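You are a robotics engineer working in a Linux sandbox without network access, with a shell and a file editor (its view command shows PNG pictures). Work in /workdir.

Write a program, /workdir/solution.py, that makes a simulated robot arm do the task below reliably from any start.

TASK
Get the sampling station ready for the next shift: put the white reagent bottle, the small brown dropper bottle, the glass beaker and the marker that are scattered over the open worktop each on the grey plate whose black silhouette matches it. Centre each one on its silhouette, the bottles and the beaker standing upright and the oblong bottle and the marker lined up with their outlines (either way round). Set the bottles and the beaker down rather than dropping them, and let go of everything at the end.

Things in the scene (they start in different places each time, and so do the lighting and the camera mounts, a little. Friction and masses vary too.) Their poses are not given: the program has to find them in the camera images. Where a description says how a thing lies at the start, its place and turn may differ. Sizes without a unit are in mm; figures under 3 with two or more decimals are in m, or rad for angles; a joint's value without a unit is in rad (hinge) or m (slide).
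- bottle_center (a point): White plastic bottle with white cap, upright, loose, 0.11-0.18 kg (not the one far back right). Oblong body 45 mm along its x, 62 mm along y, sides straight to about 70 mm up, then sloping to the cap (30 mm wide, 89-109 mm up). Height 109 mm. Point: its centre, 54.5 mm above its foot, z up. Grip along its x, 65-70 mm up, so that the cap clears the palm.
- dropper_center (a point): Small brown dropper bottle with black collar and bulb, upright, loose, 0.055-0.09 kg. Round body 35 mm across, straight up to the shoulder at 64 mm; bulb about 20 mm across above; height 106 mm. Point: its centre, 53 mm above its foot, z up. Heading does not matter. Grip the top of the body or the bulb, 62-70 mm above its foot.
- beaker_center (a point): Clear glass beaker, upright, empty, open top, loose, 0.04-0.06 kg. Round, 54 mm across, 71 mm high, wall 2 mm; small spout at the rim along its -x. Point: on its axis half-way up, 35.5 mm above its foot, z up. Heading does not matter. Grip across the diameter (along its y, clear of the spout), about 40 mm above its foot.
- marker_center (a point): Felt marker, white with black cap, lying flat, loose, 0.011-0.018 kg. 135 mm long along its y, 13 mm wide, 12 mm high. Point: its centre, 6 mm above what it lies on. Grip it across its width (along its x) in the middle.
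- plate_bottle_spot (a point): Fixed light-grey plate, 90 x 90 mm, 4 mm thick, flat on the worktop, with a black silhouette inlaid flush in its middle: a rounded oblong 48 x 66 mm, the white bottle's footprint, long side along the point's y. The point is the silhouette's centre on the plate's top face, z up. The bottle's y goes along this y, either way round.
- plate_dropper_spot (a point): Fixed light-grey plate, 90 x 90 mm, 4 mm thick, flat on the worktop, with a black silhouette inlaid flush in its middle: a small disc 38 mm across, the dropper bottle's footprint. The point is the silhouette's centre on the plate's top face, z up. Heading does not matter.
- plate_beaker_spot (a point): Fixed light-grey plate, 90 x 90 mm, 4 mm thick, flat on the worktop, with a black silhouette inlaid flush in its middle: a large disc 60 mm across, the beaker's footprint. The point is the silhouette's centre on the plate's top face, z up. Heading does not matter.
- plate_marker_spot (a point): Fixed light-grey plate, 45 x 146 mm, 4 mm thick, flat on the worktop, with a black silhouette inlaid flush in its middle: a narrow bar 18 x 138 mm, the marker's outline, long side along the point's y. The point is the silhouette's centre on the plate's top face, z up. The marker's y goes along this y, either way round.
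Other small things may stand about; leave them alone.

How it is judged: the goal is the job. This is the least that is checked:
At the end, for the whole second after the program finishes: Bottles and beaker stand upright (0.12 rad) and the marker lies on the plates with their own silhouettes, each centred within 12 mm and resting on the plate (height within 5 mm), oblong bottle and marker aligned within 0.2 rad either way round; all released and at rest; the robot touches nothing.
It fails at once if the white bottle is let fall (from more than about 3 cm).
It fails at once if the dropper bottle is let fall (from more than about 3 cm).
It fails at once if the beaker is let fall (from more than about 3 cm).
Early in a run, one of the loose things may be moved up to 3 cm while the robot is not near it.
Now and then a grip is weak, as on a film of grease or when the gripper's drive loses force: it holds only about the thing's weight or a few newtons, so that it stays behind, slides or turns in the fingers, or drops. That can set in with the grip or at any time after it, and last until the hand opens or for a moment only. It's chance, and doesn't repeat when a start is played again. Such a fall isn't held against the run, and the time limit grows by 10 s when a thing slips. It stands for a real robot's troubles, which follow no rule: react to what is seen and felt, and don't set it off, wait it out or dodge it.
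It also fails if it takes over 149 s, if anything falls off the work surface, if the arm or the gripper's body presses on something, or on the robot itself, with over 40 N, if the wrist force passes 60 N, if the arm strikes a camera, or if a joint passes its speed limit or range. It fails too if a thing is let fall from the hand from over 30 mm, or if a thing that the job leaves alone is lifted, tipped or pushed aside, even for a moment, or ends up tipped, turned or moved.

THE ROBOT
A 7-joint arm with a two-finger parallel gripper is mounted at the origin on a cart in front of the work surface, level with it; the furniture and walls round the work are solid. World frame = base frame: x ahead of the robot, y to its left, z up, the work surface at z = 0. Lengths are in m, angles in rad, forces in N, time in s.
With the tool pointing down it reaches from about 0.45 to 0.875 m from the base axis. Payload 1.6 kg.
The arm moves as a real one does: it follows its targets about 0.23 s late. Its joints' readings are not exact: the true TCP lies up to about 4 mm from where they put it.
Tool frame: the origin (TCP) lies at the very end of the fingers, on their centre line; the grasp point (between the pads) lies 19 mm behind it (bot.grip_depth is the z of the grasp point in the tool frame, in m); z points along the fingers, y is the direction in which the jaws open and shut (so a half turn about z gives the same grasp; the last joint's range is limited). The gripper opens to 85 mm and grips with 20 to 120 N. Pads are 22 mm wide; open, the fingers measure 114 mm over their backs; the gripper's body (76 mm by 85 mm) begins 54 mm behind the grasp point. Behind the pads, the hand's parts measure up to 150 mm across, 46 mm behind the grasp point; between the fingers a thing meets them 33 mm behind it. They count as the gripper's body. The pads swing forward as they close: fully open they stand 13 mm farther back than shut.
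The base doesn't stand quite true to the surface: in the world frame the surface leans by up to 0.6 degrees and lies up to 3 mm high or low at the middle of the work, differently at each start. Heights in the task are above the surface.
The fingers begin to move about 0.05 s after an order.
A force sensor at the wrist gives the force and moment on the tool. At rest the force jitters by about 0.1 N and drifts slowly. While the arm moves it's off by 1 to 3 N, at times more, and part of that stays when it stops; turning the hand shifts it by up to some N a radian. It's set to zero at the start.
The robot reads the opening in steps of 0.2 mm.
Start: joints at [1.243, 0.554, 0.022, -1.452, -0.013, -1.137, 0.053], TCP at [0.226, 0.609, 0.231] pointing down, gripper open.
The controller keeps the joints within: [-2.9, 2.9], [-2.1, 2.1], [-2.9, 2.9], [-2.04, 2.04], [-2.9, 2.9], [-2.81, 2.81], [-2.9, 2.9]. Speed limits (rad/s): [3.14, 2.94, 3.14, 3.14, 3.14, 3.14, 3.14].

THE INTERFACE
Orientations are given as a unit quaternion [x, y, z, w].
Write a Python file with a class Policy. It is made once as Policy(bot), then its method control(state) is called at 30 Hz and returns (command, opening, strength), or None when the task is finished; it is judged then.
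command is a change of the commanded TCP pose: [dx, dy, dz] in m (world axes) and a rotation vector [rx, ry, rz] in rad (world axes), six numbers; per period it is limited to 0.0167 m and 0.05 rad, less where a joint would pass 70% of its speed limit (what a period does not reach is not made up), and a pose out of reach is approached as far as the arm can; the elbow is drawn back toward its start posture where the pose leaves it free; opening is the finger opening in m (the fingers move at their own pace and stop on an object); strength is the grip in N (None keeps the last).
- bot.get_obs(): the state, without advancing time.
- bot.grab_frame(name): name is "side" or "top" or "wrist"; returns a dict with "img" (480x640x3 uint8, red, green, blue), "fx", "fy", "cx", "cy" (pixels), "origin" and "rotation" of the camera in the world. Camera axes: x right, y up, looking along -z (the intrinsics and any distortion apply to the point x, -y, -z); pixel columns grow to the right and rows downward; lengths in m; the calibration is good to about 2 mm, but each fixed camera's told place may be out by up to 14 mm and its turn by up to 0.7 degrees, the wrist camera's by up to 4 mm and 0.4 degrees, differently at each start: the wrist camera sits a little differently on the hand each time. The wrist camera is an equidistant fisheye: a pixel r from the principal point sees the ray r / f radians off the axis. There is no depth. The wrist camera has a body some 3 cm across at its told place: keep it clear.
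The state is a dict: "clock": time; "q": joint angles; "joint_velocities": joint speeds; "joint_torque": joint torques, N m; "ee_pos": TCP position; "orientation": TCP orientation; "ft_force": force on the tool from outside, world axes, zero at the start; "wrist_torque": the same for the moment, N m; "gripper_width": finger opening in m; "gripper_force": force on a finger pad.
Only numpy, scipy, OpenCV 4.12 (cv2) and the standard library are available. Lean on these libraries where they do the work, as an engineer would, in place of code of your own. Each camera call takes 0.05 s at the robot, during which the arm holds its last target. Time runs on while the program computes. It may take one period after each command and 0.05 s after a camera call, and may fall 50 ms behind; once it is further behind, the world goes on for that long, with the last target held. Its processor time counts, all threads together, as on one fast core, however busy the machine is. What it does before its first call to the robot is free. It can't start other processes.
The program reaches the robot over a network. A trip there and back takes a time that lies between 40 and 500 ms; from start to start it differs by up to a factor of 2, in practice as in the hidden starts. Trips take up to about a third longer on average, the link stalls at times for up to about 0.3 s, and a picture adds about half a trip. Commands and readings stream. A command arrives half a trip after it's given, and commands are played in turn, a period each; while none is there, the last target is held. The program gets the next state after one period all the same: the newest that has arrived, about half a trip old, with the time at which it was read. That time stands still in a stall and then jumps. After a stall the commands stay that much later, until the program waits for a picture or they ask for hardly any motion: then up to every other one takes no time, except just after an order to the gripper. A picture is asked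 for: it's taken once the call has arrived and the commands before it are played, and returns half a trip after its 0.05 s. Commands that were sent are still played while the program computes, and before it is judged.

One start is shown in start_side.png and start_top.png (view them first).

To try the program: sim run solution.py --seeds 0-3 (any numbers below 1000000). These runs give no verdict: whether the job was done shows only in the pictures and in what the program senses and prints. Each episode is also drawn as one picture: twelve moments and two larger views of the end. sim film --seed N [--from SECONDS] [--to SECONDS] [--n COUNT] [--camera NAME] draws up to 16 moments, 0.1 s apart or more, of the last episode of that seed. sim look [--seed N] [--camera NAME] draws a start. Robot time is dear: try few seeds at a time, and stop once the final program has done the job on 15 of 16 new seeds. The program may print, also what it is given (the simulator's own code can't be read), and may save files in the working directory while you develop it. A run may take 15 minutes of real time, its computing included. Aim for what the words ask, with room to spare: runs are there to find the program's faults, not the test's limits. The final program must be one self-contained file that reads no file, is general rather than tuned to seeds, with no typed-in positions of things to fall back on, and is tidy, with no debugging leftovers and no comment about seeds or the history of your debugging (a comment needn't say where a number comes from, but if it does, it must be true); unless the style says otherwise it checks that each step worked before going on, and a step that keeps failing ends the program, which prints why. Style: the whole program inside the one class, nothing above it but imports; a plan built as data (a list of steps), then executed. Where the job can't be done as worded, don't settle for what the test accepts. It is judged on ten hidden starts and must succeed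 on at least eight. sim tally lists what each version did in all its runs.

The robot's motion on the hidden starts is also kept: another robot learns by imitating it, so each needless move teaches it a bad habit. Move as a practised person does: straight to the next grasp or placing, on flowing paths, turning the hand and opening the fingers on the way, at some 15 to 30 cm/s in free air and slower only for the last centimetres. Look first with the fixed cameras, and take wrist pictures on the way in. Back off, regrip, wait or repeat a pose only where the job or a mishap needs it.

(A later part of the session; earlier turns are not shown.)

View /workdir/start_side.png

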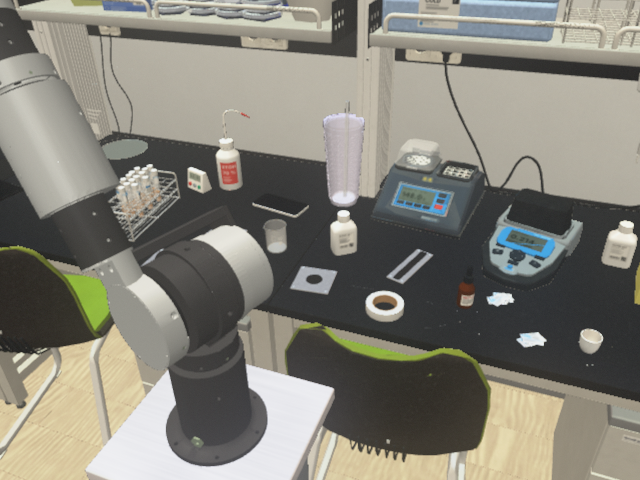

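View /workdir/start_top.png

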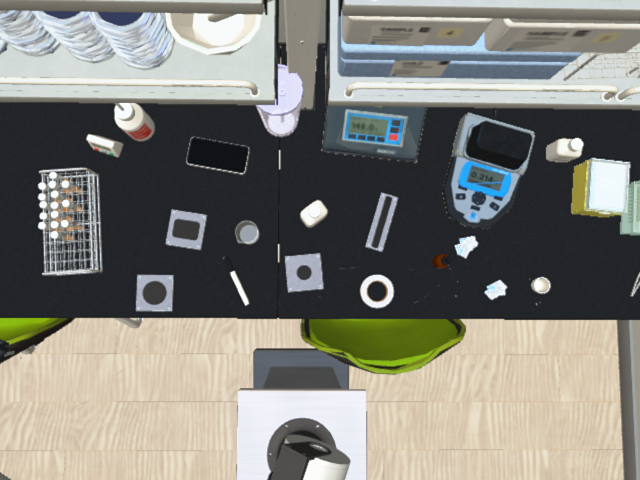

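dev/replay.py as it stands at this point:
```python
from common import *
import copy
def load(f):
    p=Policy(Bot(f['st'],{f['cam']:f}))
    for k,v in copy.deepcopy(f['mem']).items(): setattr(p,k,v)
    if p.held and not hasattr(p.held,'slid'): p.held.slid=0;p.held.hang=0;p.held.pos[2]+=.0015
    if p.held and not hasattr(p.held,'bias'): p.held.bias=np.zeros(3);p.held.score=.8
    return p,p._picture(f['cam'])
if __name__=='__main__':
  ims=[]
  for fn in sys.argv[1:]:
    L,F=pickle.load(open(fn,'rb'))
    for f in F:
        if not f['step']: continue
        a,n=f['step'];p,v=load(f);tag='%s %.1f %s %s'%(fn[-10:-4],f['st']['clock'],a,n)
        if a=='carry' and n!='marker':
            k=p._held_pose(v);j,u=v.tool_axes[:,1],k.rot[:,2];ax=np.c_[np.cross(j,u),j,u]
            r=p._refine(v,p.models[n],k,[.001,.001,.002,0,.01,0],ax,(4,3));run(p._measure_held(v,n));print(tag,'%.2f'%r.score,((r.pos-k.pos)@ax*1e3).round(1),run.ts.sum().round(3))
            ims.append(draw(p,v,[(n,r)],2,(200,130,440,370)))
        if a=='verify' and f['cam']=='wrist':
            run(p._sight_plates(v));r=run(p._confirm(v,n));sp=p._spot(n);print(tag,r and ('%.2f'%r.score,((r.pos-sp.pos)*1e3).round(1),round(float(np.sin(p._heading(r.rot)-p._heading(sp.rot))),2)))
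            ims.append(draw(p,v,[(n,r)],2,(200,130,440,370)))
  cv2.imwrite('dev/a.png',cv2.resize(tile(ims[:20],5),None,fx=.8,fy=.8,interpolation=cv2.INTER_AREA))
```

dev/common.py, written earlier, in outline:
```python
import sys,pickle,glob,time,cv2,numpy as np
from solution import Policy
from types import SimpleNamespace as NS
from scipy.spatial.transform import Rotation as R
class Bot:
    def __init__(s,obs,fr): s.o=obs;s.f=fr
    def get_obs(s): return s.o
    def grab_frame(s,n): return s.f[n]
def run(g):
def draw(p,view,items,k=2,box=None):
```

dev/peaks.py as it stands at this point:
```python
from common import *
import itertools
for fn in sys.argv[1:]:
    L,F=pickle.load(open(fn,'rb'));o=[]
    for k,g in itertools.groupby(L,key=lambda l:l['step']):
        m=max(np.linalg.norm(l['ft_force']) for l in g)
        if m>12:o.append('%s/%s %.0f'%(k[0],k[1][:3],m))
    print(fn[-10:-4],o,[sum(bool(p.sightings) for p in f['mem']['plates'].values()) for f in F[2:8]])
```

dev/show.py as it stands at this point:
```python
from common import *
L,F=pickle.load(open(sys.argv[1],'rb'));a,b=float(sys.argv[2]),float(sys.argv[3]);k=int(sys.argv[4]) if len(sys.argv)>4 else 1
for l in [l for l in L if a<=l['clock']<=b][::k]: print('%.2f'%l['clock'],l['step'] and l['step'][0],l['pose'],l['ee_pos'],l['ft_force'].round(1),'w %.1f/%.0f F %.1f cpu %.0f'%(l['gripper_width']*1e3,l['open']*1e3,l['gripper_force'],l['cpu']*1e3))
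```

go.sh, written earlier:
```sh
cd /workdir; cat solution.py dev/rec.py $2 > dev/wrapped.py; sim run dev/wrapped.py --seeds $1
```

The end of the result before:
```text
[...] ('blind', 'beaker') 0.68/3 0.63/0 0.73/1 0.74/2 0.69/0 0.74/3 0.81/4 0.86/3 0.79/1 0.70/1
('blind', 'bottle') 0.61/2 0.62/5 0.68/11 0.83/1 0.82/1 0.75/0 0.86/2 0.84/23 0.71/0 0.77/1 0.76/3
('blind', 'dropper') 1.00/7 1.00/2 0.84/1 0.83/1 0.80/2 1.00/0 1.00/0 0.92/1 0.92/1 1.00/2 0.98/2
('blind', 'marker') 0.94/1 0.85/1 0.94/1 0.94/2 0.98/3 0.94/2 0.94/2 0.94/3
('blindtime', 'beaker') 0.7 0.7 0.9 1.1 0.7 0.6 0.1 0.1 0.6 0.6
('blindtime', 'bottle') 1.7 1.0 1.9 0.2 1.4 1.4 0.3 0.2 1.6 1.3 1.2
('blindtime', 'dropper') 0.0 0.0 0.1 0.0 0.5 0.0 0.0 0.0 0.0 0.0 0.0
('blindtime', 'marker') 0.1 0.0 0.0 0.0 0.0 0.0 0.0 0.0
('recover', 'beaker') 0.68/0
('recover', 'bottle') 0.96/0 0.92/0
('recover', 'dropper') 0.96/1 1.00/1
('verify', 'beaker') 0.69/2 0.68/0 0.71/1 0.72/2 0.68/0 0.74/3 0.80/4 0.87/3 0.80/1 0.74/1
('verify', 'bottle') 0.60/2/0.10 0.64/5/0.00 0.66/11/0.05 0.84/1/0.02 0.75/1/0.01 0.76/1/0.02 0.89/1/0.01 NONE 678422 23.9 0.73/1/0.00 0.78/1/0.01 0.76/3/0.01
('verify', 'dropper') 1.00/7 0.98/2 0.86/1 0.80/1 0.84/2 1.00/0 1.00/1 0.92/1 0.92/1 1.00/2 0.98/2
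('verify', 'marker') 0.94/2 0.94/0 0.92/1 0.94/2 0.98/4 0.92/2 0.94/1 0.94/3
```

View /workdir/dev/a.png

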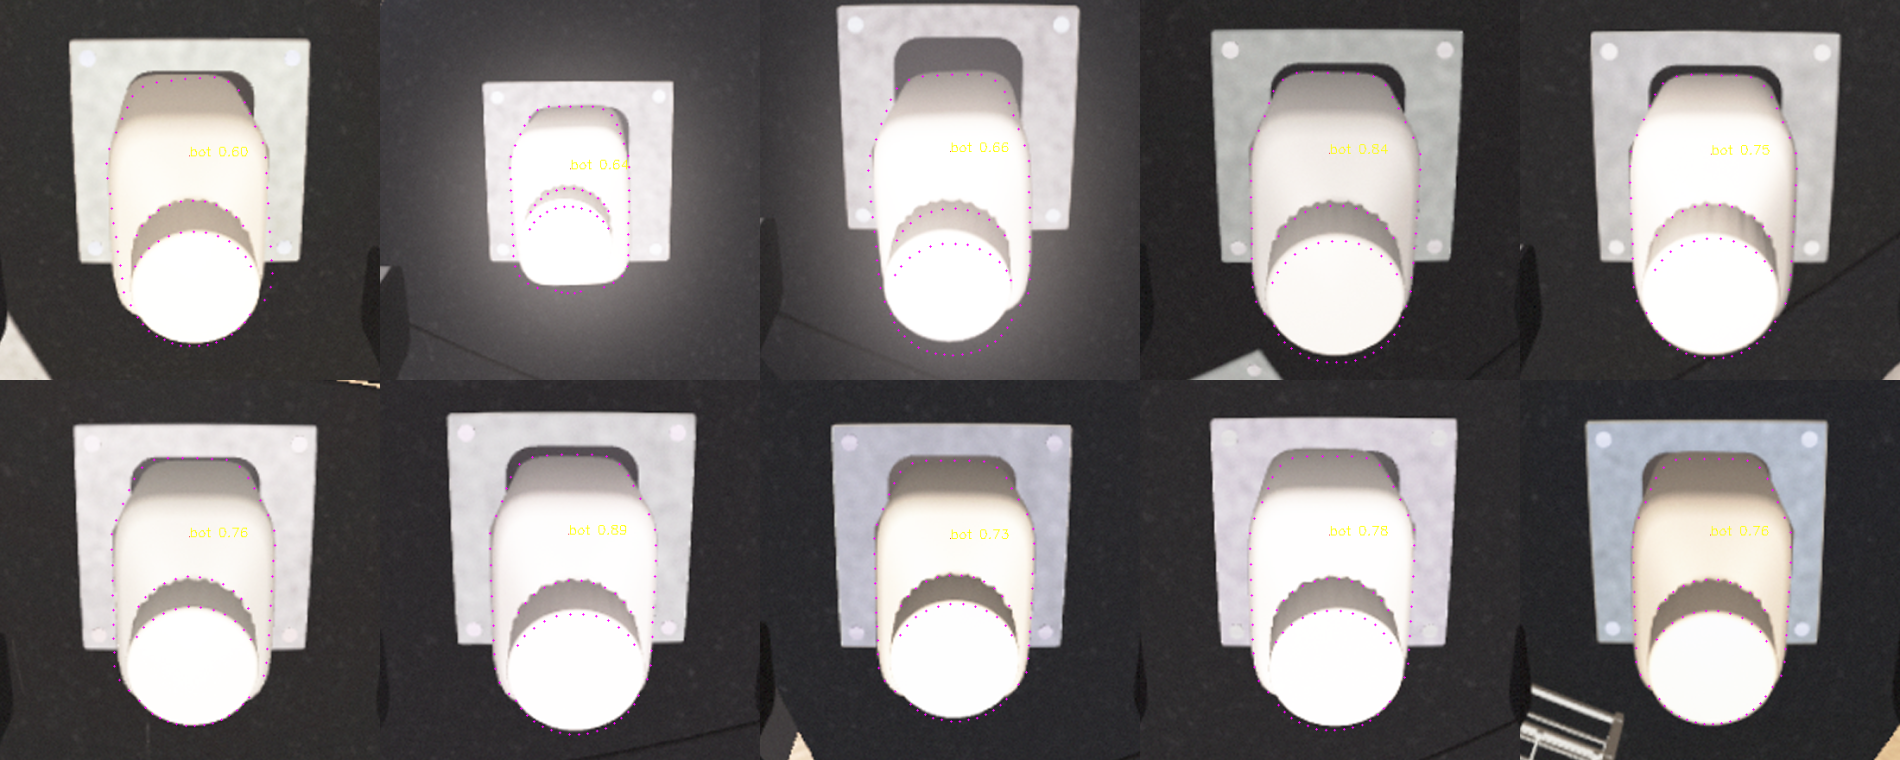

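```bash
cd /workdir; cat > dev/bundle.py <<'E'
from replay import *
from scipy.optimize import least_squares
out=[]
for fn in sorted(glob.glob('old/run*')+glob.glob('data/run*')):
    L,F=pickle.load(open(fn,'rb'));pl,_=load(F[-1]);names=list(pl.plates);sp=[pl._spot(n) for n in names];ob=[]
    for f in F:
        if f['cam']!='wrist' or not f['step'] or f['step'][0] in('recover','grasp'): continue
        p,v=load(f);v.hidden=[]
        for n,t in p.things.items():
            if p.held and n==f['step'][1]: t=p._held_pose(v)
            px=p._project(v,t.pos+np.vstack([q for q,_ in p.models[n].parts])@t.rot.T);v.hidden.append(cv2.convexHull(px.astype(np.float32))[:,0])
        for k,n in enumerate(names):
            m=p.models[n+' plate']
            if np.linalg.norm(sp[k].pos[:2]-v.origin[:2])>1.2*v.origin[2]: continue
            r=p._slide(v,m,sp[k],.008)
            if r.score<.7: continue
            r=p._refine(v,m,r,[.01,.01,.005,0,0,.05])
            if r.score<.9: continue
            P,px,nr,s=p._outline(v,m,r);o=np.arange(-3,4);d=p._contrast(v,m,px[:,None]+o[:,None]*nr[:,None],nr[:,None]);j=d[:,1:-1].argmax(1)+1;i=np.arange(len(j));a,b,c=d[i,j-1],d[i,j],d[i,j+1]
            ok=b>25;ob.append((v,k,((P-r.pos)@r.rot)[ok],(px+nr*(j-3+np.clip(.5*(c-a)/(2*b-a-c+1e-3),-1,1))[:,None])[ok],nr[ok]))
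    def res(x):
        o=[];Rc=R.from_rotvec(x[3:6]).as_matrix()
        for v,k,P,q,n in ob:
            w=NS(wrist=True,focal=v.focal*(1+x[6]),centre=v.centre,origin=v.origin+v.tool_axes@x[:3],axes=v.tool_axes@Rc@v.tool_axes.T@v.axes);y=x[8+4*k:12+4*k]
            o.append(((Policy._project(w,sp[k].pos+y[:3]+P@(Policy._about_z(y[3])@sp[k].rot).T)-q)*n).sum(1)+x[7])
        return np.r_[np.concatenate(o)*.3,x[:3]/.004,x[3:6]/.015,x[6]/.01,x[8:]/.02]
    s=least_squares(res,np.zeros(24),x_scale='jac',max_nfev=12);x=s.x
    print(fn[-10:-4],len(ob),'mount',(pl.mount.error*1e3).round(1),'dt',(x[:3]*1e3).round(1),'rot',(x[3:6]*1e3).round(1),'f %.4f b %.2f'%tuple(x[6:8]),'dz',(x[10::4]*1e3).round(1),'res %.2f'%(np.median(abs(s.fun))/.3));out.append(np.r_[x[:8],x[10::4].mean()])
print(np.mean(out,0),np.std(out,0))
E
python3 dev/bundle.py
```

```text
956983 15 mount [ 1.6  1.7 -2.7] dt [ 0.4 -1.7 -0.7] rot [-8.5  2.6  0.8] f 0.0040 b -0.08 dz [-1.3  0.2 -0.5  0. ] res 0.29
970805 24 mount [-0.5 -2.2  0.3] dt [ 1.7  1.3 -0.4] rot [ 6.  -0.7 -0.5] f 0.0049 b 0.02 dz [-2.6 -2.6 -2.  -5.4] res 0.43
201138 25 mount [ 1.4 -1.9  0.3] dt [ 1.1 -0.6  0.2] rot [-4.2  5.3  2.6] f 0.0086 b -0.10 dz [-2.4 -1.9 -1.7 -1.5] res 0.31
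212767 23 mount [ 2.1 -1.1 -1.2] dt [1.2 1.1 0.1] rot [ 5.6  7.1 -3. ] f -0.0018 b -0.07 dz [3.6 0.9 3.7 4.6] res 0.42
215103 18 mount [ 0.8  2.  -0.2] dt [-1.6  0.5  0.4] rot [-0.6 10.4  1.1] f 0.0004 b -0.17 dz [2.4 2.5 1.8 1.8] res 0.30
669837 21 mount [-1.  -0.8  0.9] dt [0.9 0.3 0.2] rot [ 0.5  4.5 -0.2] f 0.0047 b -0.14 dz [ 0.2 -0.2 -1.2 -0.1] res 0.33
678249 19 mount [-0.7 -1.8  2. ] dt [ 0.  -1.5  0.2] rot [-5.5  8.2  0.9] f 0.0037 b -0.09 dz [ 0.6 -0.9  1.7 -1.3] res 0.29
678422 17 mount [-1.4 -0.7 -3.9] dt [ 0.6 -1.2 -0.2] rot [-4.4  5.4  3.2] f 0.0047 b -0.12 dz [-0.1 -0.9 -1.8  0.3] res 0.24
685053 21 mount [-3.2 -1.5 -2.6] dt [ 0.2 -0.1 -0.2] rot [-0.1  4.7 -2.9] f 0.0087 b -0.11 dz [ 0.  -0.8 -1.4 -1.3] res 0.33
721515 19 mount [-0.6  0.5 -0. ] dt [ 1.5  0.1 -0. ] rot [1.  5.2 2.9] f 0.0038 b -0.10 dz [ 0.2 -2.3 -0.4  1. ] res 0.33
734447 18 mount [0.2 0.8 0. ] dt [ 2.3  1.6 -0. ] rot [ 9.7  0.7 -5.6] f 0.0033 b 0.11 dz [-0.6  1.2 -2.7  1.6] res 0.36
[ 0.0007 -0.     -0.     -0.      0.0048 -0.0001  0.0041 -0.0779 -0.0002] [0.001  0.0011 0.0003 0.0052 0.003  0.0026 0.0029 0.075  0.0016]
```

```bash
cd /workdir; mv data/run* old/; bash dev/go.sh 11-16; cat > dev/plot.py <<'E'
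from common import *
rows=[]
for fn in sys.argv[1:]:
    L,F=pickle.load(open(fn,'rb'));t,i=np.unique([l['clock'] for l in L],return_index=True);P=np.array([l['ee_pos'] for l in L])[i]
    T=np.arange(0,t[-1],.02);Q=np.stack([np.interp(T,t,P[:,k]) for k in range(3)],1);v=np.linalg.norm(Q[4:]-Q[:-4],axis=1)/.08
    yaw=np.interp(T,t,np.array([l['pose'][3] for l in L])[i]);w=np.interp(T,t,np.array([l['gripper_width'] for l in L])[i])
    im=np.full((260,1800,3),255,np.uint8)
    for y,c in((v*600,(0,0,220)),(Q[:,2]*1000,(200,0,0)),(yaw*40+120,(0,160,0)),(w*600,(150,150,150))): cv2.polylines(im,[np.c_[T[:len(y)]*48,250-y].astype(np.int32)],False,c,1,cv2.LINE_AA)
    for f in F: cv2.line(im,(int(f['st']['clock']*48),250),(int(f['st']['clock']*48),259),(0,0,0),2)
    cv2.line(im,(0,70),(1800,70),(220,220,220));rows.append(im)
cv2.imwrite('dev/b.png',np.vstack(rows))
E
python3 dev/plot.py data/run*; python3 dev/peaks.py data/run*
```

View /workdir/dev/b.png

```text
seed 11: ran (43.75 s, 0.35 s of it while the program computed)
  peaks (forces smoothed over 0.04 s; joint_speed as a share of its limit): {'wrist_N': 18.05, 'joint_speed': 0.44}
  printed:
       5.1 grasp dropper w 32.2 F 19 score 0.96 r 0.479
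       7.5 set_down dropper dz 0.1 sightings 0 r 0.473
       8.5 verify dropper off [ 3.8 -0.7  0. ] score 1.00
       11.8 grasp marker w 11.7 F 23 score 0.88 r 0.535
       17.2 set_down marker dz -0.6 sightings 0 r 0.704
    18.4 s, verify marker: it is not yet on its silhouette
       20.6 grasp marker w 11.7 F 22 score 0.94 r 0.701
       22.9 set_down marker dz -0.1 sightings 3 r 0.703
       24.0 verify marker off [ 0.7 -1.6  0. ] score 0.94
       28.5 grasp beaker w 53.6 F 20 score 0.75 r 0.651
       32.5 set_down beaker dz -0.2 sightings 2 r 0.499
       33.6 verify beaker off [ 1.1 -2.1  0. ] score 0.56
       36.8 grasp bottle w 44.9 F 20 score 0.74 r 0.616
       41.0 set_down bottle dz -0.4 sightings 4 r 0.550
       42.0 verify bottle off [1.7 2.2 0. ] score 0.69
    Done: every thing is on its plate.
    data/run_1799222264636.pkl mount [0. 0. 0.] lean [-0.0051  0.003  -0.0032]
seed 12: ran (35.02 s, 0.55 s of it while the program computed)
  peaks (forces smoothed over 0.04 s; joint_speed as a share of its limit): {'wrist_N': 18.02, 'joint_speed': 0.19}
  printed:
       3.7 grasp beaker w 53.8 F 20 score 0.87 r 0.539
       6.8 set_down beaker dz -1.2 sightings 1 r 0.663
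       7.8 verify beaker off [1.7 3.7 0. ] score 0.63
       10.5 grasp bottle w 43.6 F 21 score 0.90 r 0.631
       13.2 set_down bottle dz -0.6 sightings 1 r 0.477
       14.1 verify bottle off [-1.5  1.4  0. ] score 0.79
       17.0 grasp marker w 11.7 F 22 score 1.00 r 0.630
    17.2 s, carry marker: the grip is weak
       -> ('put_back', 'release', 'reach', 'grasp', 'carry', 'set_down', 'release', 'verify')
    17.6 s, put_back marker: it is slipping from the fingers
       -> ('approach', 'grasp', 'carry', 'set_down', 'release', 'verify')
       21.5 grasp marker w 11.7 F 23 score 1.00 r 0.629
       24.5 set_down marker dz -0.1 sightings 2 r 0.605
       25.6 verify marker off [-0.8 -1.3  0. ] score 0.94
       28.6 grasp dropper w 32.0 F 19 score 1.00 r 0.496
       32.2 set_down dropper dz 0.2 sightings 1 r 0.554
       33.2 verify dropper off [ 1.5 -0.   0. ] score 0.96
    Done: every thing is on its plate.
    data/run_1799222278804.pkl mount [-1.8 -0.4  1.6] lean [-0.0002 -0.0021 -0.0027]
seed 13: ran (36.36 s, 0.4 s of it while the program computed)
  peaks (forces smoothed over 0.04 s; joint_speed as a share of its limit): {'wrist_N': 24.06, 'joint_speed': 0.3}
  printed:
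       4.2 grasp beaker w 53.8 F 21 score 1.00 r 0.642
       6.9 set_down beaker dz 1.1 sightings 0 r 0.445
       8.1 verify beaker off [ 0.9 -0.7  0. ] score 0.80
       12.3 grasp bottle w 43.2 F 21 score 1.00 r 0.636
       16.7 set_down bottle dz 3.0 sightings 3 r 0.577
       17.6 verify bottle off [ 2.1 -4.9  0. ] score 0.69
       20.6 grasp dropper w 32.2 F 19 score 1.00 r 0.574
       23.2 set_down dropper dz -0.3 sightings 2 r 0.488
       24.5 verify dropper off [0.8 1.7 0. ] score 0.92
       28.2 grasp marker w 11.7 F 22 score 1.00 r 0.608
       33.4 set_down marker dz -0.7 sightings 7 r 0.534
       34.6 verify marker off [ 0.1 -0.9  0. ] score 0.94
    Done: every thing is on its plate.
    data/run_1799222260923.pkl mount [-0.4 -2.4  0.9] lean [-0.0009 -0.0072  0.0033]
seed 14: ran (33.33 s, 0.28 s of it while the program computed)
  peaks (forces smoothed over 0.04 s; joint_speed as a share of its limit): {'wrist_N': 16.42, 'joint_speed': 0.4}
  printed:
       4.9 grasp beaker w 53.3 F 19 score 0.97 r 0.435
       7.8 set_down beaker dz -0.1 sightings 0 r 0.528
       9.0 verify beaker off [ 1.6 -1.4  0. ] score 0.64
       11.9 grasp marker w 11.7 F 22 score 1.00 r 0.413
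       14.9 set_down marker dz -0.3 sightings 2 r 0.617
       16.1 verify marker off [ 1. -0.  0.] score 0.94
       19.1 grasp dropper w 32.2 F 20 score 1.00 r 0.608
       23.7 set_down dropper dz -0.3 sightings 1 r 0.652
       24.7 verify dropper off [1.6 0.7 0. ] score 0.84
       27.5 grasp bottle w 43.4 F 21 score 0.96 r 0.643
       30.5 set_down bottle dz -0.4 sightings 2 r 0.520
       31.5 verify bottle off [-0.7  1.7  0. ] score 0.83
    Done: every thing is on its plate.
    data/run_1799222261923.pkl mount [ 1.1 -1.6 -0.2] lean [-0.0016  0.0008 -0.0034]
seed 15: ran (31.28 s, 0.44 s of it while the program computed)
  peaks (forces smoothed over 0.04 s; joint_speed as a share of its limit): {'wrist_N': 38.48, 'joint_speed': 0.27}
  printed:
       4.4 grasp bottle w 42.4 F 20 score 0.57 r 0.493
       8.0 set_down bottle dz 7.3 sightings 1 r 0.638
       8.8 verify bottle off [-0.  -1.5  0. ] score 0.49
       11.9 grasp beaker w 53.6 F 20 score 0.72 r 0.476
       14.1 set_down beaker dz 0.6 sightings 1 r 0.489
       15.1 verify beaker off [-1.2 -1.   0. ] score 0.72
       17.8 grasp dropper w 27.5 F 19 score 0.76 r 0.598
       21.5 set_down dropper dz -1.7 sightings 2 r 0.566
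       22.4 verify dropper off [-4.8 -1.   0. ] score 0.80
       25.5 grasp marker w 11.2 F 22 score 0.56 r 0.597
       28.3 set_down marker dz -0.2 sightings 2 r 0.675
       29.6 verify marker off [0.1 0.7 0. ] score 0.90
    Done: every thing is on its plate.
    data/run_1799222327269.pkl mount [-1.3  2.8  1.4] lean [ 0.0026 -0.0034  0.0085]
seed 16: ran (32.54 s, 0.39 s of it while the program computed)
  peaks (forces smoothed over 0.04 s; joint_speed as a share of its limit): {'wrist_N': 18.49, 'joint_speed': 0.38}
  printed:
       4.3 grasp dropper w 32.2 F 19 score 1.00 r 0.612
       7.7 set_down dropper dz 0.2 sightings 0 r 0.417
       8.8 verify dropper off [-2.2 -3.   0. ] score 0.94
       11.8 grasp bottle w 43.4 F 20 score 0.98 r 0.499
    15.1 s: the bottle has slid 5 mm in the fingers
       17.0 set_down bottle dz 0.4 sightings 2 r 0.601
       17.9 verify bottle off [-0.4  1.4  0. ] score 0.65
       21.1 grasp marker w 11.7 F 23 score 1.00 r 0.467
       23.4 set_down marker dz -0.1 sightings 2 r 0.597
       24.6 verify marker off [1.3 0.3 0. ] score 0.90
       27.4 grasp beaker w 53.6 F 20 score 0.82 r 0.581
       29.7 set_down beaker dz -0.4 sightings 4 r 0.637
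       30.8 verify beaker off [ 0.8 -0.1  0. ] score 0.58
    Done: every thing is on its plate.
    data/run_1799222323362.pkl mount [1.3 0.1 1.3] lean [ 0.0011 -0.0018 -0.0051]
seed 11 drawn, picture: /workdir/pics/film_20_11.png
seed 12 drawn, picture: /workdir/pics/film_20_12.png
seed 13 drawn, picture: /workdir/pics/film_20_13.png
seed 14 drawn, picture: /workdir/pics/film_20_14.png
seed 15 drawn, picture: /workdir/pics/film_20_15.png
seed 16 drawn, picture: /workdir/pics/film_20_16.png
6 run
260923 ['grasp/bea 16', 'carry/bea 16', 'release/bea 26', 'release/dro 14', 'release/mar 16'] [0, 1, 1, 2, 3, 3]
261923 ['grasp/bea 17', 'grasp/mar 13', 'release/bot 17'] [0, 2, 2, 2, 3, 3]
264636 ['carry/dro 12', 'release/dro 20', 'grasp/mar 13', 'release/mar 12', 'release/mar 12', 'release/bea 17', 'grasp/bot 14', 'release/bot 14'] [0, 2, 2, 2, 3, 3]
278804 ['grasp/bea 14', 'carry/bea 14', 'grasp/bot 14', 'carry/bot 17', 'grasp/mar 13', 'carry/mar 17', 'release/mar 19'] [0, 0, 0, 1, 1, 2]
323362 ['carry/dro 12', 'release/dro 14', 'grasp/mar 16', 'carry/mar 15', 'grasp/bea 14', 'carry/bea 20', 'release/bea 13'] [0, 1, 1, 1, 3, 3]
327269 ['grasp/bot 18', 'carry/bot 18', 'release/bot 44', 'grasp/bea 16', 'carry/bea 13', 'release/bea 20', 'carry/dro 14', 'carry/mar 19', 'release/mar 14'] [0, 1, 1, 2, 3, 3]
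```

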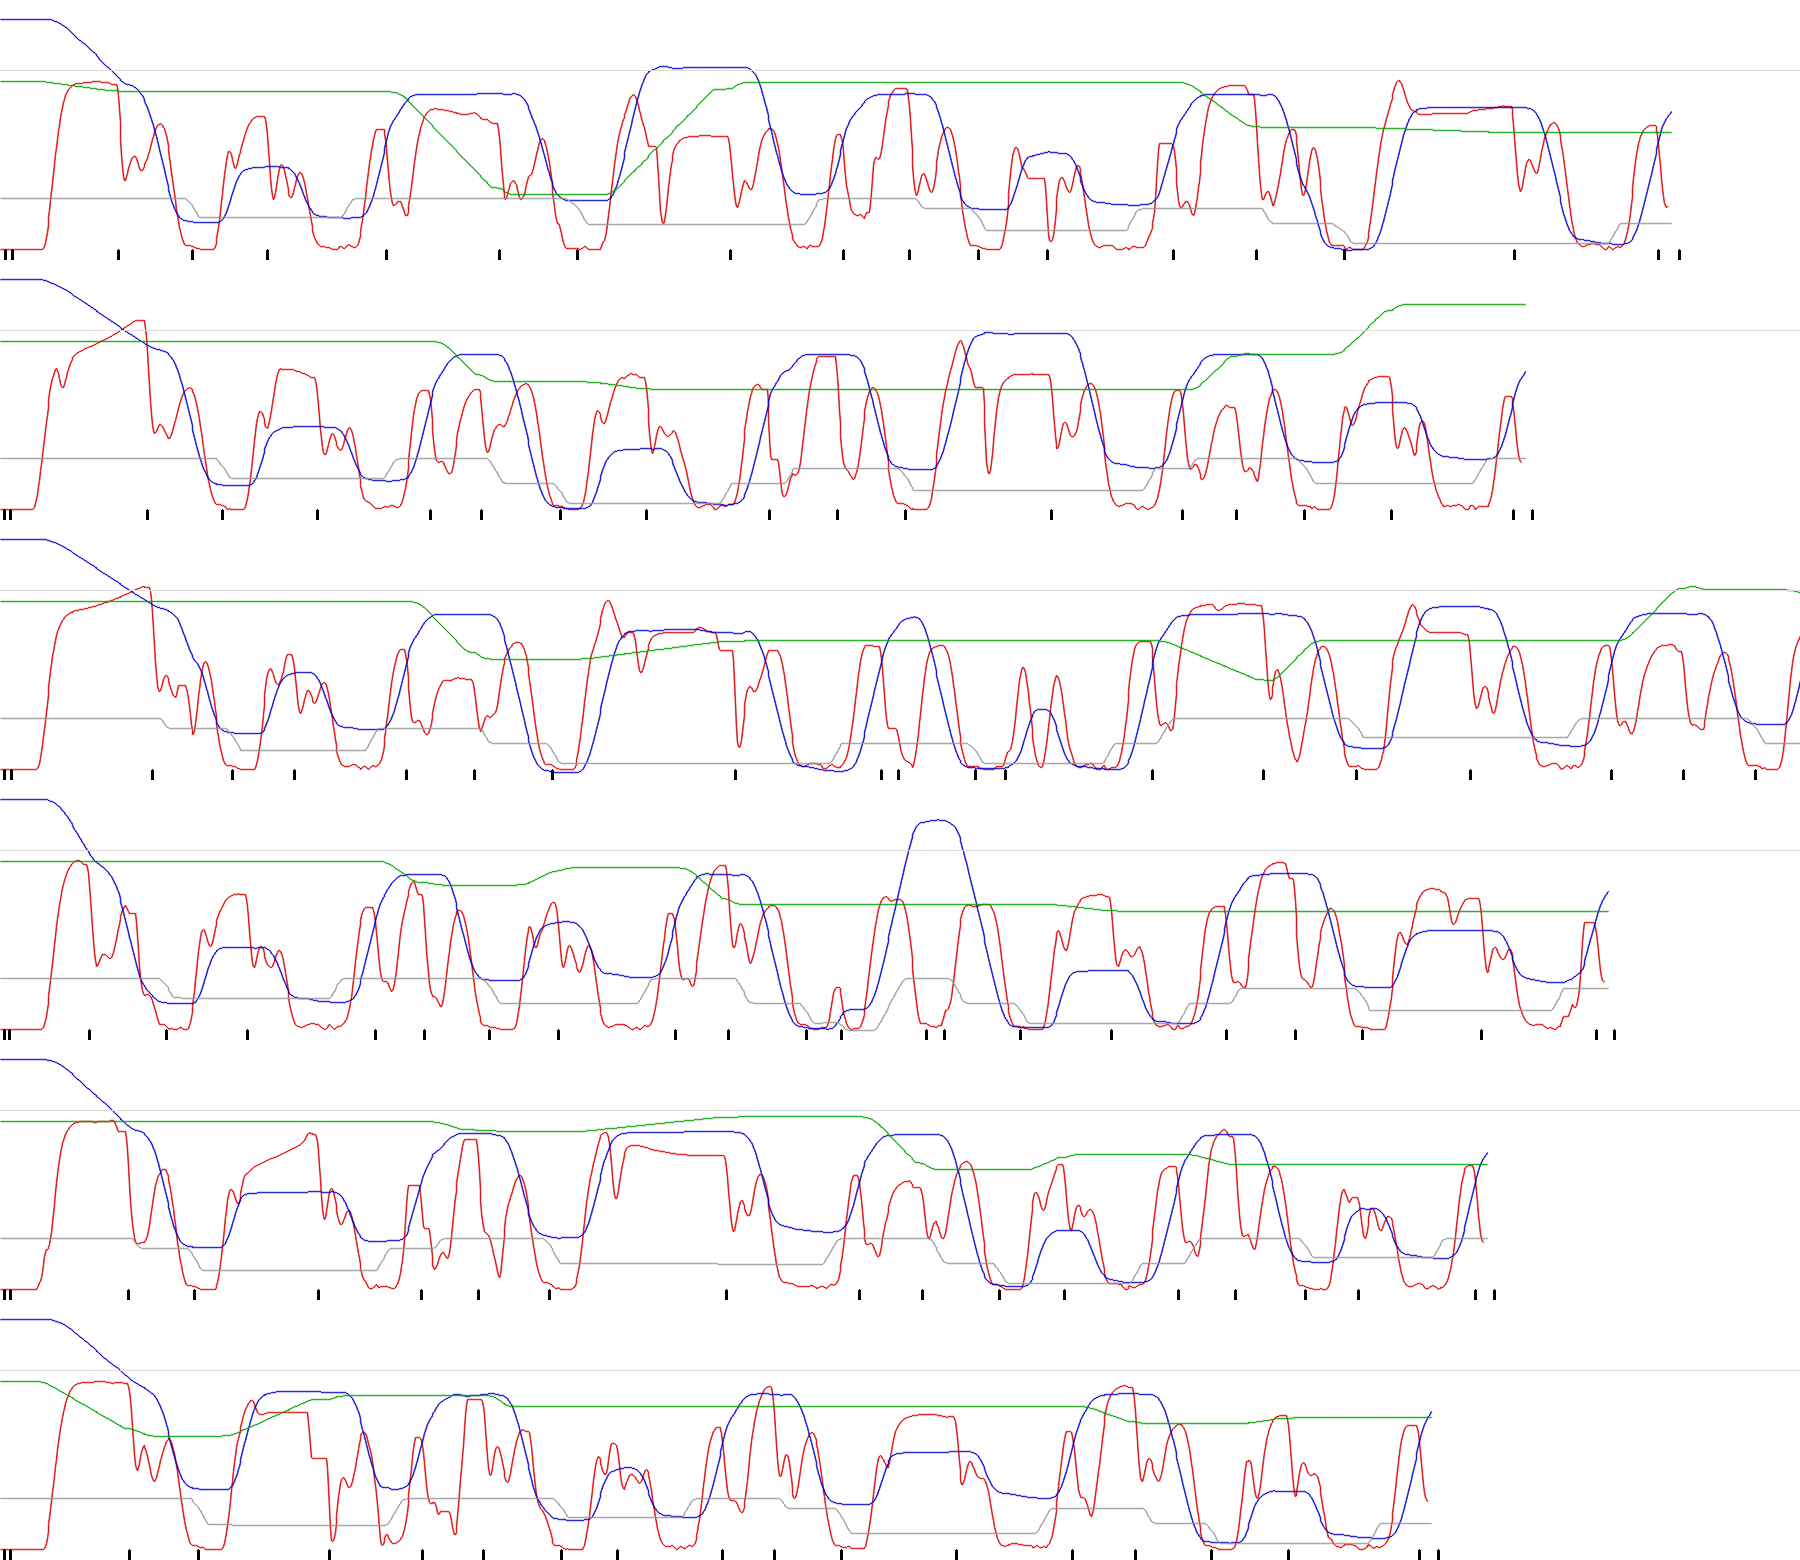

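```bash
cd /workdir; cat > dev/t_f.py <<'E'
from replay import *
ims=[]
for fn in ['data/run_1799222264636.pkl','data/run_1799222327269.pkl','data/run_1799222260923.pkl']:
    L,F=pickle.load(open(fn,'rb'));im=F[0]['img'][...,::-1]
    ims+=[cv2.resize(im[315:385,c-40:c+40],(400,350),interpolation=cv2.INTER_NEAREST) for c in(175,480)]
    print([im[335:370,c-20:c+20].min(2).max() for c in(178,480)])
L,F=pickle.load(open('data/run_1799222327269.pkl','rb'))
for f,g in zip(F,F[1:]):
    if f['step'] and f['step'][0]=='approach':
        p,v=load(f);n=f['step'][1];ps=g['mem']['things'][n];c=np.clip(p._project(v,ps.pos[None]+[0,0,.04])[0].astype(int),130,[510,350])
        ims.append(cv2.resize(draw(p,v,[(n,ps)],2,(c[0]-130,c[1]-130,c[0]+130,c[1]+130)),(400,350),interpolation=cv2.INTER_AREA));print(n,ps.pos,g['mem']['lean'])
for n,q in F[-1]['mem']['plates'].items(): print(n,np.array(q.sightings))
cv2.imwrite('dev/a.png',tile(ims,4))
E
python3 dev/t_f.py; sed -i "s#glob.glob('old/run\*')+##" dev/bundle.py; python3 dev/bundle.py; python3 dev/show.py data/run_1799222327269.pkl 7.4 8.4
```

View /workdir/dev/a.png

```text
[np.uint8(233), np.uint8(234)]
[np.uint8(250), np.uint8(251)]
[np.uint8(241), np.uint8(239)]
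bottle [0.4667 0.1577 0.0102] [ 0.0095 -0.0011  0.0046]
beaker [ 0.4739 -0.0467  0.0038] [ 0.0044 -0.0032  0.0162]
dropper [ 0.5983 -0.0074  0.0031] [ 0.0038 -0.005   0.0165]
marker [0.5868 0.1085 0.0036] [ 0.0028 -0.0015  0.0092]
bottle [[ 0.5913 -0.239  -0.0019  2.4245  0.0035]
 [ 0.5864 -0.2305  0.0042  2.4098  0.004 ]
 [ 0.5897 -0.2351  0.0004  2.4164  0.0028]]
dropper [[ 0.4463  0.3459  0.0159 -0.1231  0.0014]
 [ 0.4447  0.3525  0.0087 -0.1258  0.0011]]
beaker [[ 0.464  -0.1561  0.0045  0.2709  0.0027]
 [ 0.4631 -0.1555  0.0054  0.2776  0.0026]]
marker [[0.6013 0.3081 0.0181 1.8846 0.0016]
 [0.6022 0.305  0.0046 1.8874 0.0011]
 [0.6016 0.3063 0.006  1.8821 0.0017]]
260923 28 mount [-0.4 -2.4  0.9] dt [ 0.9 -0.3 -0.1] rot [ 2.3  0.1 -0.2] f 0.0069 b -0.09 dz [-1.5 -0.4 -0.3 -0.7] res 0.29
261923 14 mount [ 1.1 -1.6 -0.2] dt [ 1.5  0.3 -0.1] rot [-1.6  1.9  1. ] f 0.0033 b -0.20 dz [ 0.1 -0.5 -0.4  0.9] res 0.26
264636 16 mount [0. 0. 0.] dt [ 4.5  0.8 -0.3] rot [8.1 1.8 3.6] f 0.0069 b 0.21 dz [ 0.8 -3.  -1.7 -0.5] res 0.50
278804 20 mount [-1.8 -0.4  1.6] dt [2.2 0.8 0. ] rot [-1.1  6.3 -2.3] f 0.0018 b -0.03 dz [-1.   0.7  0.2  1.7] res 0.25
323362 18 mount [1.3 0.1 1.3] dt [ 0.3 -0.  -0.1] rot [ 2.8  6.3 -0.6] f 0.0076 b -0.12 dz [-0.2 -0.7 -1.8 -0.8] res 0.31
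327269 12 mount [-1.3  2.8  1.4] dt [-2.6  0.3  0.2] rot [ 0.1 -3.4  0.4] f -0.0121 b 0.52 dz [-3.4  1.3 -0.3  2.5] res 0.61
[ 0.0011  0.0003 -0.0001  0.0018  0.0022  0.0003  0.0024  0.0495 -0.0004] [0.0021 0.0004 0.0002 0.0033 0.0034 0.0018 0.0068 0.2445 0.0005]
7.40 set_down [ 0.5915 -0.2388  0.0918  0.8537  0.    ] [ 0.5901 -0.2335  0.1455] [-0.4 -0.4 -1.2] w 41.7/0 F 20.0 cpu 0
7.42 set_down [ 0.5915 -0.2388  0.0851  0.8537  0.    ] [ 0.5908 -0.2347  0.1427] [ 0.4 -0.3 -0.7] w 41.7/0 F 20.1 cpu 1
7.47 set_down [ 0.5915 -0.2388  0.0788  0.8537  0.    ] [ 0.5918 -0.2362  0.1371] [ 0.5 -0.   0.2] w 41.7/0 F 20.0 cpu 0
7.49 set_down [ 0.5915 -0.2388  0.0732  0.8537  0.    ] [ 0.5921 -0.2368  0.1332] [ 0.5 -0.1 -0.2] w 41.7/0 F 20.0 cpu 0
7.53 set_down [ 0.5915 -0.2388  0.0683  0.8537  0.    ] [ 0.5923 -0.2374  0.126 ] [-0.1  0.1  0.3] w 41.7/0 F 20.0 cpu 1
7.57 set_down [ 0.5915 -0.2388  0.0643  0.8537  0.    ] [ 0.5922 -0.2377  0.1197] [-0.7 -0.6 -0.5] w 41.7/0 F 20.0 cpu 0
7.59 set_down [ 0.5915 -0.2388  0.0611  0.8537  0.    ] [ 0.5922 -0.2379  0.1148] [-0.2 -0.5 -1.4] w 41.7/0 F 20.0 cpu 0
7.62 set_down [ 0.5915 -0.2388  0.0589  0.8537  0.    ] [ 0.5921 -0.238   0.1082] [-0.4 -0.8 -1. ] w 41.7/0 F 20.0 cpu 0
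7.67 set_down [ 0.5915 -0.2388  0.0574  0.8537  0.    ] [ 0.5921 -0.2381  0.1001] [-0.9 -0.6 -1.1] w 41.7/0 F 20.0 cpu 0
7.69 set_down [ 0.5915 -0.2388  0.0565  0.8537  0.    ] [ 0.5921 -0.2382  0.0953] [-0.4  0.  -1.1] w 41.7/0 F 20.0 cpu 1
7.72 set_down [ 0.5915 -0.2388  0.056   0.8537  0.    ] [ 0.592  -0.2382  0.0891] [-0.1 -0.4 -1.8] w 41.7/0 F 20.0 cpu 0
7.72 set_down [ 0.5915 -0.2388  0.0559  0.8537  0.    ] [ 0.592  -0.2382  0.0891] [-0.1 -0.4 -1.8] w 41.7/0 F 20.0 cpu 0
7.80 set_down [ 0.5915 -0.2388  0.0558  0.8537  0.    ] [ 0.5917 -0.2382  0.0767] [-0.2 -0.1 -1.5] w 41.7/0 F 20.0 cpu 0
7.83 set_down [ 0.5915 -0.2388  0.0558  0.8537  0.    ] [ 0.5916 -0.2381  0.0733] [-0.  -0.3 -1.7] w 41.7/0 F 20.0 cpu 0
7.86 set_down [ 0.5915 -0.2388  0.0558  0.8537  0.    ] [ 0.5914 -0.2381  0.0693] [ 0.8 -1.1 -1.3] w 41.7/0 F 20.0 cpu 1
7.89 set_down [ 0.5915 -0.2388  0.0558  0.8537  0.    ] [ 0.5913 -0.2381  0.0661] [ 0.2 -0.7 -1.5] w 41.7/0 F 20.0 cpu 0
7.92 set_down [ 0.5915 -0.2388  0.0558  0.8537  0.    ] [ 0.5913 -0.2382  0.0636] [ 0.2 -0.4 -1.3] w 41.7/0 F 20.0 cpu 0
7.96 release [ 0.5915 -0.2388  0.0631  0.8537  0.    ] [ 0.5913 -0.2385  0.0626] [-6.4  6.6 43.5] w 41.7/85 F 27.4 cpu 0
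7.99 release [ 0.5915 -0.2388  0.0631  0.8537  0.    ] [ 0.5915 -0.2386  0.0627] [-8.2  7.5 39.8] w 41.7/85 F 26.7 cpu 0
8.03 release [ 0.5915 -0.2388  0.0631  0.8537  0.    ] [ 0.5916 -0.2388  0.0627] [-8.3  6.6 38.6] w 41.7/85 F 26.6 cpu 0
8.06 release [ 0.5915 -0.2388  0.0631  0.8537  0.    ] [ 0.592  -0.2391  0.0626] [-8.   5.8 38.3] w 41.7/85 F 26.5 cpu 0
8.08 release [ 0.5915 -0.2388  0.0631  0.8537  0.    ] [ 0.5925 -0.2393  0.0626] [-3.9  2.6 25.7] w 42.2/85 F 12.5 cpu 0
8.13 verify [ 0.5915 -0.2388  0.0632  0.8537  0.    ] [ 0.5935 -0.2395  0.0612] [ 1.2 -0.2  1.4] w 48.6/85 F 0.0 cpu 0
8.16 verify [ 0.5915 -0.2388  0.0635  0.8537  0.    ] [ 0.5931 -0.2392  0.0606] [-0.7  0.4  0.2] w 52.3/85 F 0.0 cpu 0
8.19 verify [ 0.5915 -0.2388  0.0643  0.8537  0.    ] [ 0.5927 -0.2389  0.0604] [-0.2  0.   0.7] w 57.3/85 F 0.0 cpu 0
8.23 verify [ 0.5915 -0.2388  0.0658  0.8537  0.    ] [ 0.5923 -0.2387  0.0604] [ 0.1 -0.   0.4] w 63.2/85 F 0.0 cpu 0
8.27 verify [ 0.5915 -0.2388  0.0682  0.8537  0.    ] [ 0.592  -0.2387  0.0606] [-0.2  0.1  0.4] w 68.0/85 F 0.0 cpu 0
8.30 verify [ 0.5915 -0.2388  0.0718  0.8537  0.    ] [ 0.5918 -0.2387  0.0609] [-0.2  0.1  0.4] w 72.7/85 F 0.0 cpu 0
8.32 verify [ 0.5915 -0.2388  0.0764  0.8537  0.    ] [ 0.5917 -0.2387  0.0612] [-0.2  0.2  0.3] w 75.9/85 F 0.0 cpu 1
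8.36 verify [ 0.5915 -0.2388  0.0819  0.8537  0.    ] [ 0.5916 -0.2387  0.0616] [-0.2  0.1  0.3] w 80.4/85 F 0.0 cpu 0
8.39 verify [ 0.5915 -0.2388  0.0882  0.8537  0.    ] [ 0.5915 -0.2387  0.0622] [-0.1 -0.3  0.4] w 84.1/85 F 0.0 cpu 0
```

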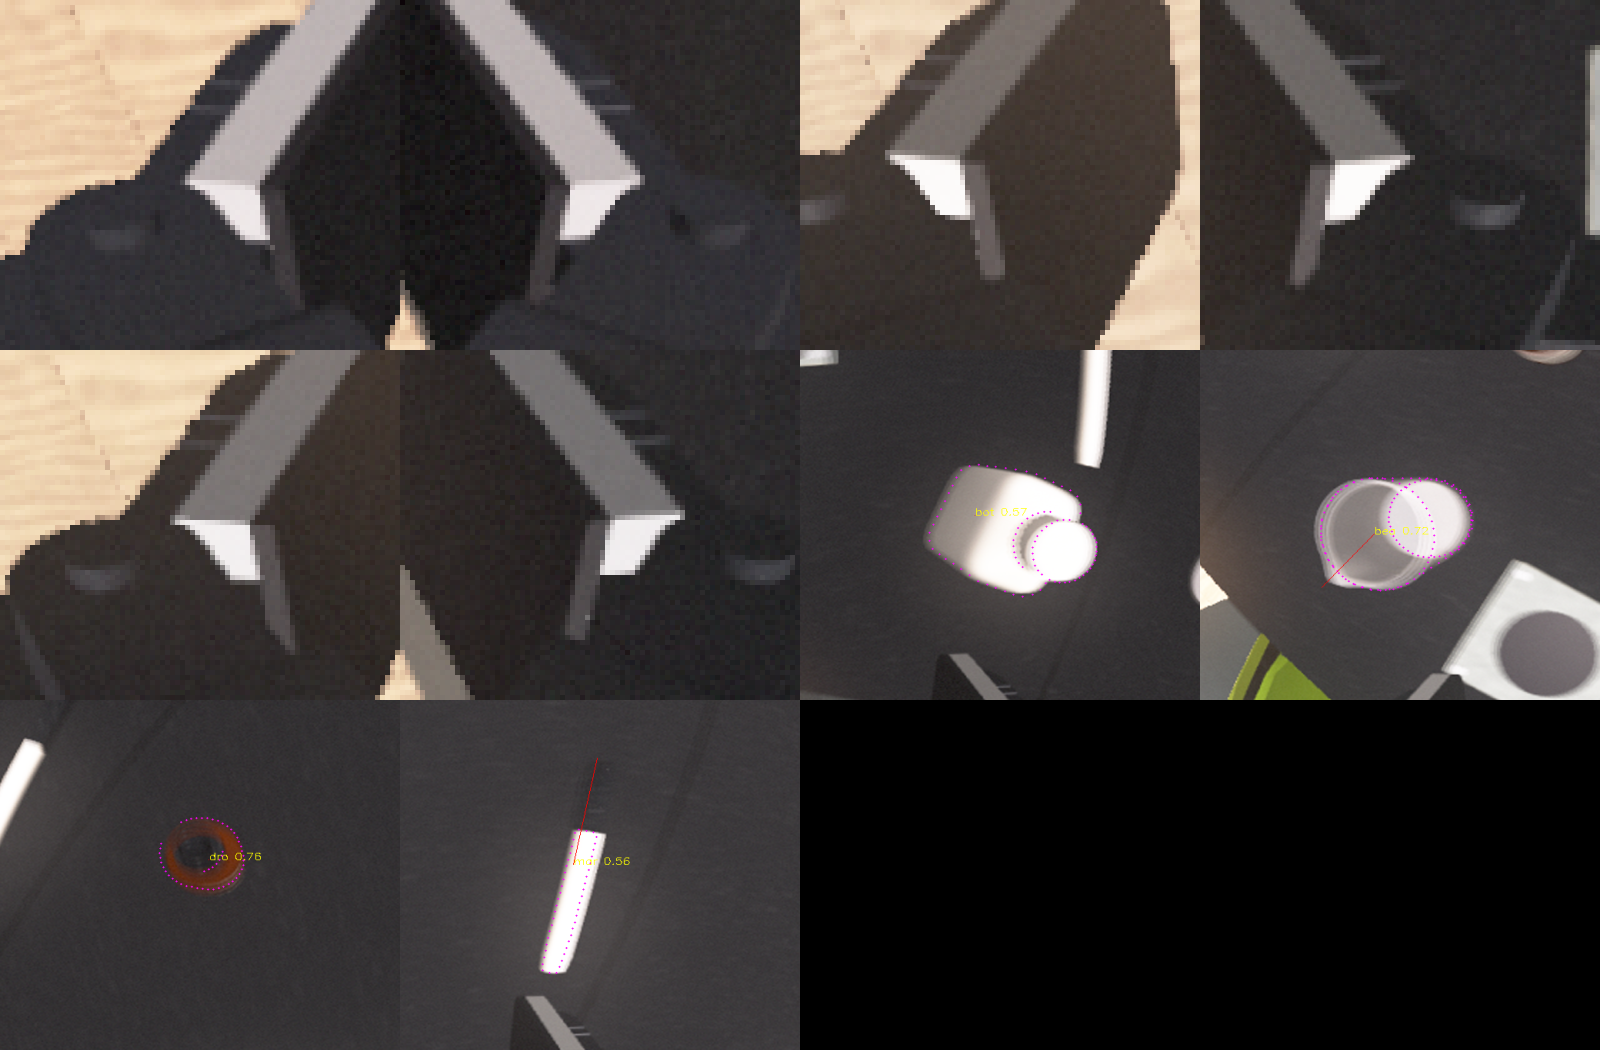

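```bash
cd /workdir; python3 - <<'E'
s=open('dev/bundle.py').read()
s=s.replace("p,v=load(f);v.hidden=[]","""p,v=load(f);v.hidden=[]
        i=f['i'];v.vel=(L[i-4]['pose']-L[i-6]['pose'])*15
        j=min(range(i-3,min(i+4,len(L)-3)),key=lambda j:abs(L[j]['clock']-f['st']['clock']));a,b=L[i-3],L[i-1];v.mv=(b['ee_pos']-a['ee_pos'])/max(b['clock']-a['clock'],.01)""")
s=s.replace("o.append(((Policy._project(w,sp[k].pos+y[:3]+P@(Policy._about_z(y[3])@sp[k].rot).T)-q)*n).sum(1)+x[7])","""W=sp[k].pos+y[:3]+P@(Policy._about_z(y[3])@sp[k].rot).T;a=Policy._project(w,W)
            fl=((Policy._project(w,W-.001*(v.vel[:3]+np.cross([0,0,v.vel[3]],W-v.tool_pos)))-a)*n).sum(1)
            o.append(((a-q)*n).sum(1)+x[7]+x[24]*abs(fl)+x[25]*fl)""")
s=s.replace("x[8:]/.02","x[8:24]/.02").replace("np.zeros(24)","np.zeros(26)").replace("x[10::4]","x[10:24:4]").replace("'res %.2f'","'spread %.1f ms lag %.1f ms'%tuple(x[24:]),'res %.2f'")
s=s.replace("if r.score<.9","if r.score<.6").replace("np.arange(-3,4)","np.arange(-5,6)").replace("j-3+","j-5+").replace("glob.glob('data/run*')","glob.glob('old/run*')+glob.glob('data/run*')").replace("max_nfev=12","max_nfev=15,loss='soft_l1',f_scale=.3")
open('dev/bundle.py','w').write(s)
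E
python3 dev/bundle.py
```

```text
260923 28 mount [-0.4 -2.4  0.9] dt [ 0.9 -0.2 -0.1] rot [ 2.6  0.3 -0.1] f 0.0084 b -0.10 dz [-1.9 -0.8 -0.7 -1.1] spread 0.1 ms lag -0.3 ms res 0.28
261923 14 mount [ 1.1 -1.6 -0.2] dt [ 1.4  0.4 -0. ] rot [-1.   2.5  1.1] f 0.0030 b -0.23 dz [ 0.2 -0.6 -0.5  1. ] spread 0.2 ms lag 0.7 ms res 0.25
264636 21 mount [0. 0. 0.] dt [ 3.4 -1.4  0.3] rot [4.2 3.3 0.8] f -0.0008 b -0.50 dz [ 0.1 -0.3  0.9 -0.5] spread 7.6 ms lag -8.6 ms res 0.33
278804 20 mount [-1.8 -0.4  1.6] dt [2.1 0.9 0. ] rot [-1.1  6.6 -2.2] f 0.0012 b 0.02 dz [-1.   0.9  0.3  1.8] spread -0.2 ms lag 0.3 ms res 0.24
323362 18 mount [1.3 0.1 1.3] dt [ 0.3  0.  -0.2] rot [ 2.9  6.6 -0.7] f 0.0089 b -0.14 dz [-0.6 -1.  -2.1 -1.1] spread 0.1 ms lag 0.2 ms res 0.31
327269 21 mount [-1.3  2.8  1.4] dt [ 0.9 -1.1 -1. ] rot [-3.9 15.1 -0.7] f 0.0066 b -0.51 dz [-7.6 -8.1 -7.2 -6.4] spread 10.1 ms lag -14.7 ms res 0.34
201138 25 mount [ 1.4 -1.9  0.3] dt [ 1.  -0.7  0.1] rot [-4.3  5.7  2.6] f 0.0091 b -0.07 dz [-2.5 -2.  -1.8 -1.7] spread -0.2 ms lag -0.1 ms res 0.30
212767 23 mount [ 2.1 -1.1 -1.2] dt [0.8 0.1 0.2] rot [ 3.8  6.  -3.3] f 0.0039 b -0.20 dz [ 1.4 -1.   0.6  1.5] spread 0.9 ms lag -3.6 ms res 0.30
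215103 18 mount [ 0.8  2.  -0.2] dt [-1.8  0.5  0.4] rot [-0.6 10.9  1.2] f 0.0007 b -0.19 dz [2.1 2.6 1.6 1.7] spread 0.1 ms lag -0.3 ms res 0.29
669837 21 mount [-1.  -0.8  0.9] dt [ 0.9 -0.2 -0. ] rot [-1.7  5.3 -0.5] f 0.0079 b -0.17 dz [-0.9 -1.  -2.2 -1. ] spread 0.2 ms lag -0.8 ms res 0.30
678249 19 mount [-0.7 -1.8  2. ] dt [-0.1 -1.5  0.2] rot [-5.6  8.6  0.9] f 0.0038 b -0.16 dz [ 0.6 -0.9  1.7 -1.2] spread 0.4 ms lag 0.0 ms res 0.29
678422 23 mount [-1.4 -0.7 -3.9] dt [ 1.4 -0.3 -4.7] rot [-1.7  5.1  2.9] f 0.0090 b -0.31 dz [3.  2.7 2.1 3.5] spread 1.2 ms lag 0.3 ms res 0.26
685053 21 mount [-3.2 -1.5 -2.6] dt [ 0.2 -0.2 -0.2] rot [-0.2  4.9 -2.8] f 0.0091 b -0.13 dz [-0.2 -1.  -1.5 -1.3] spread 0.1 ms lag 0.1 ms res 0.32
721515 19 mount [-0.6  0.5 -0. ] dt [ 1.5 -0.  -0. ] rot [0.7 5.4 2.9] f 0.0035 b -0.14 dz [ 0.3 -2.1 -0.3  1.2] spread 0.3 ms lag 0.4 ms res 0.31
734447 18 mount [0.2 0.8 0. ] dt [ 0.6  1.5 -0.2] rot [ 7.3  5.9 -3.9] f 0.0075 b -0.12 dz [-2.2 -0.4 -4.3 -0.7] spread 1.3 ms lag -2.9 ms res 0.29
956983 15 mount [ 1.6  1.7 -2.7] dt [ 0.8 -1.3 -0.2] rot [-8.8  2.7  0.5] f 0.0034 b -0.13 dz [-1.7 -0.3 -1.   0. ] spread 0.6 ms lag 1.5 ms res 0.28
970805 24 mount [-0.5 -2.2  0.3] dt [ 1.2  1.1 -1. ] rot [ 5.1 -1.7 -0.1] f 0.0054 b -0.04 dz [-3.5 -2.4 -2.3 -5. ] spread 0.9 ms lag -4.8 ms res 0.32
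[ 0.0009 -0.0001 -0.0004 -0.0001  0.0055 -0.0001  0.0053 -0.1834 -0.0008] [0.001  0.0009 0.0011 0.004  0.0037 0.002  0.0032 0.1364 0.0022]
```

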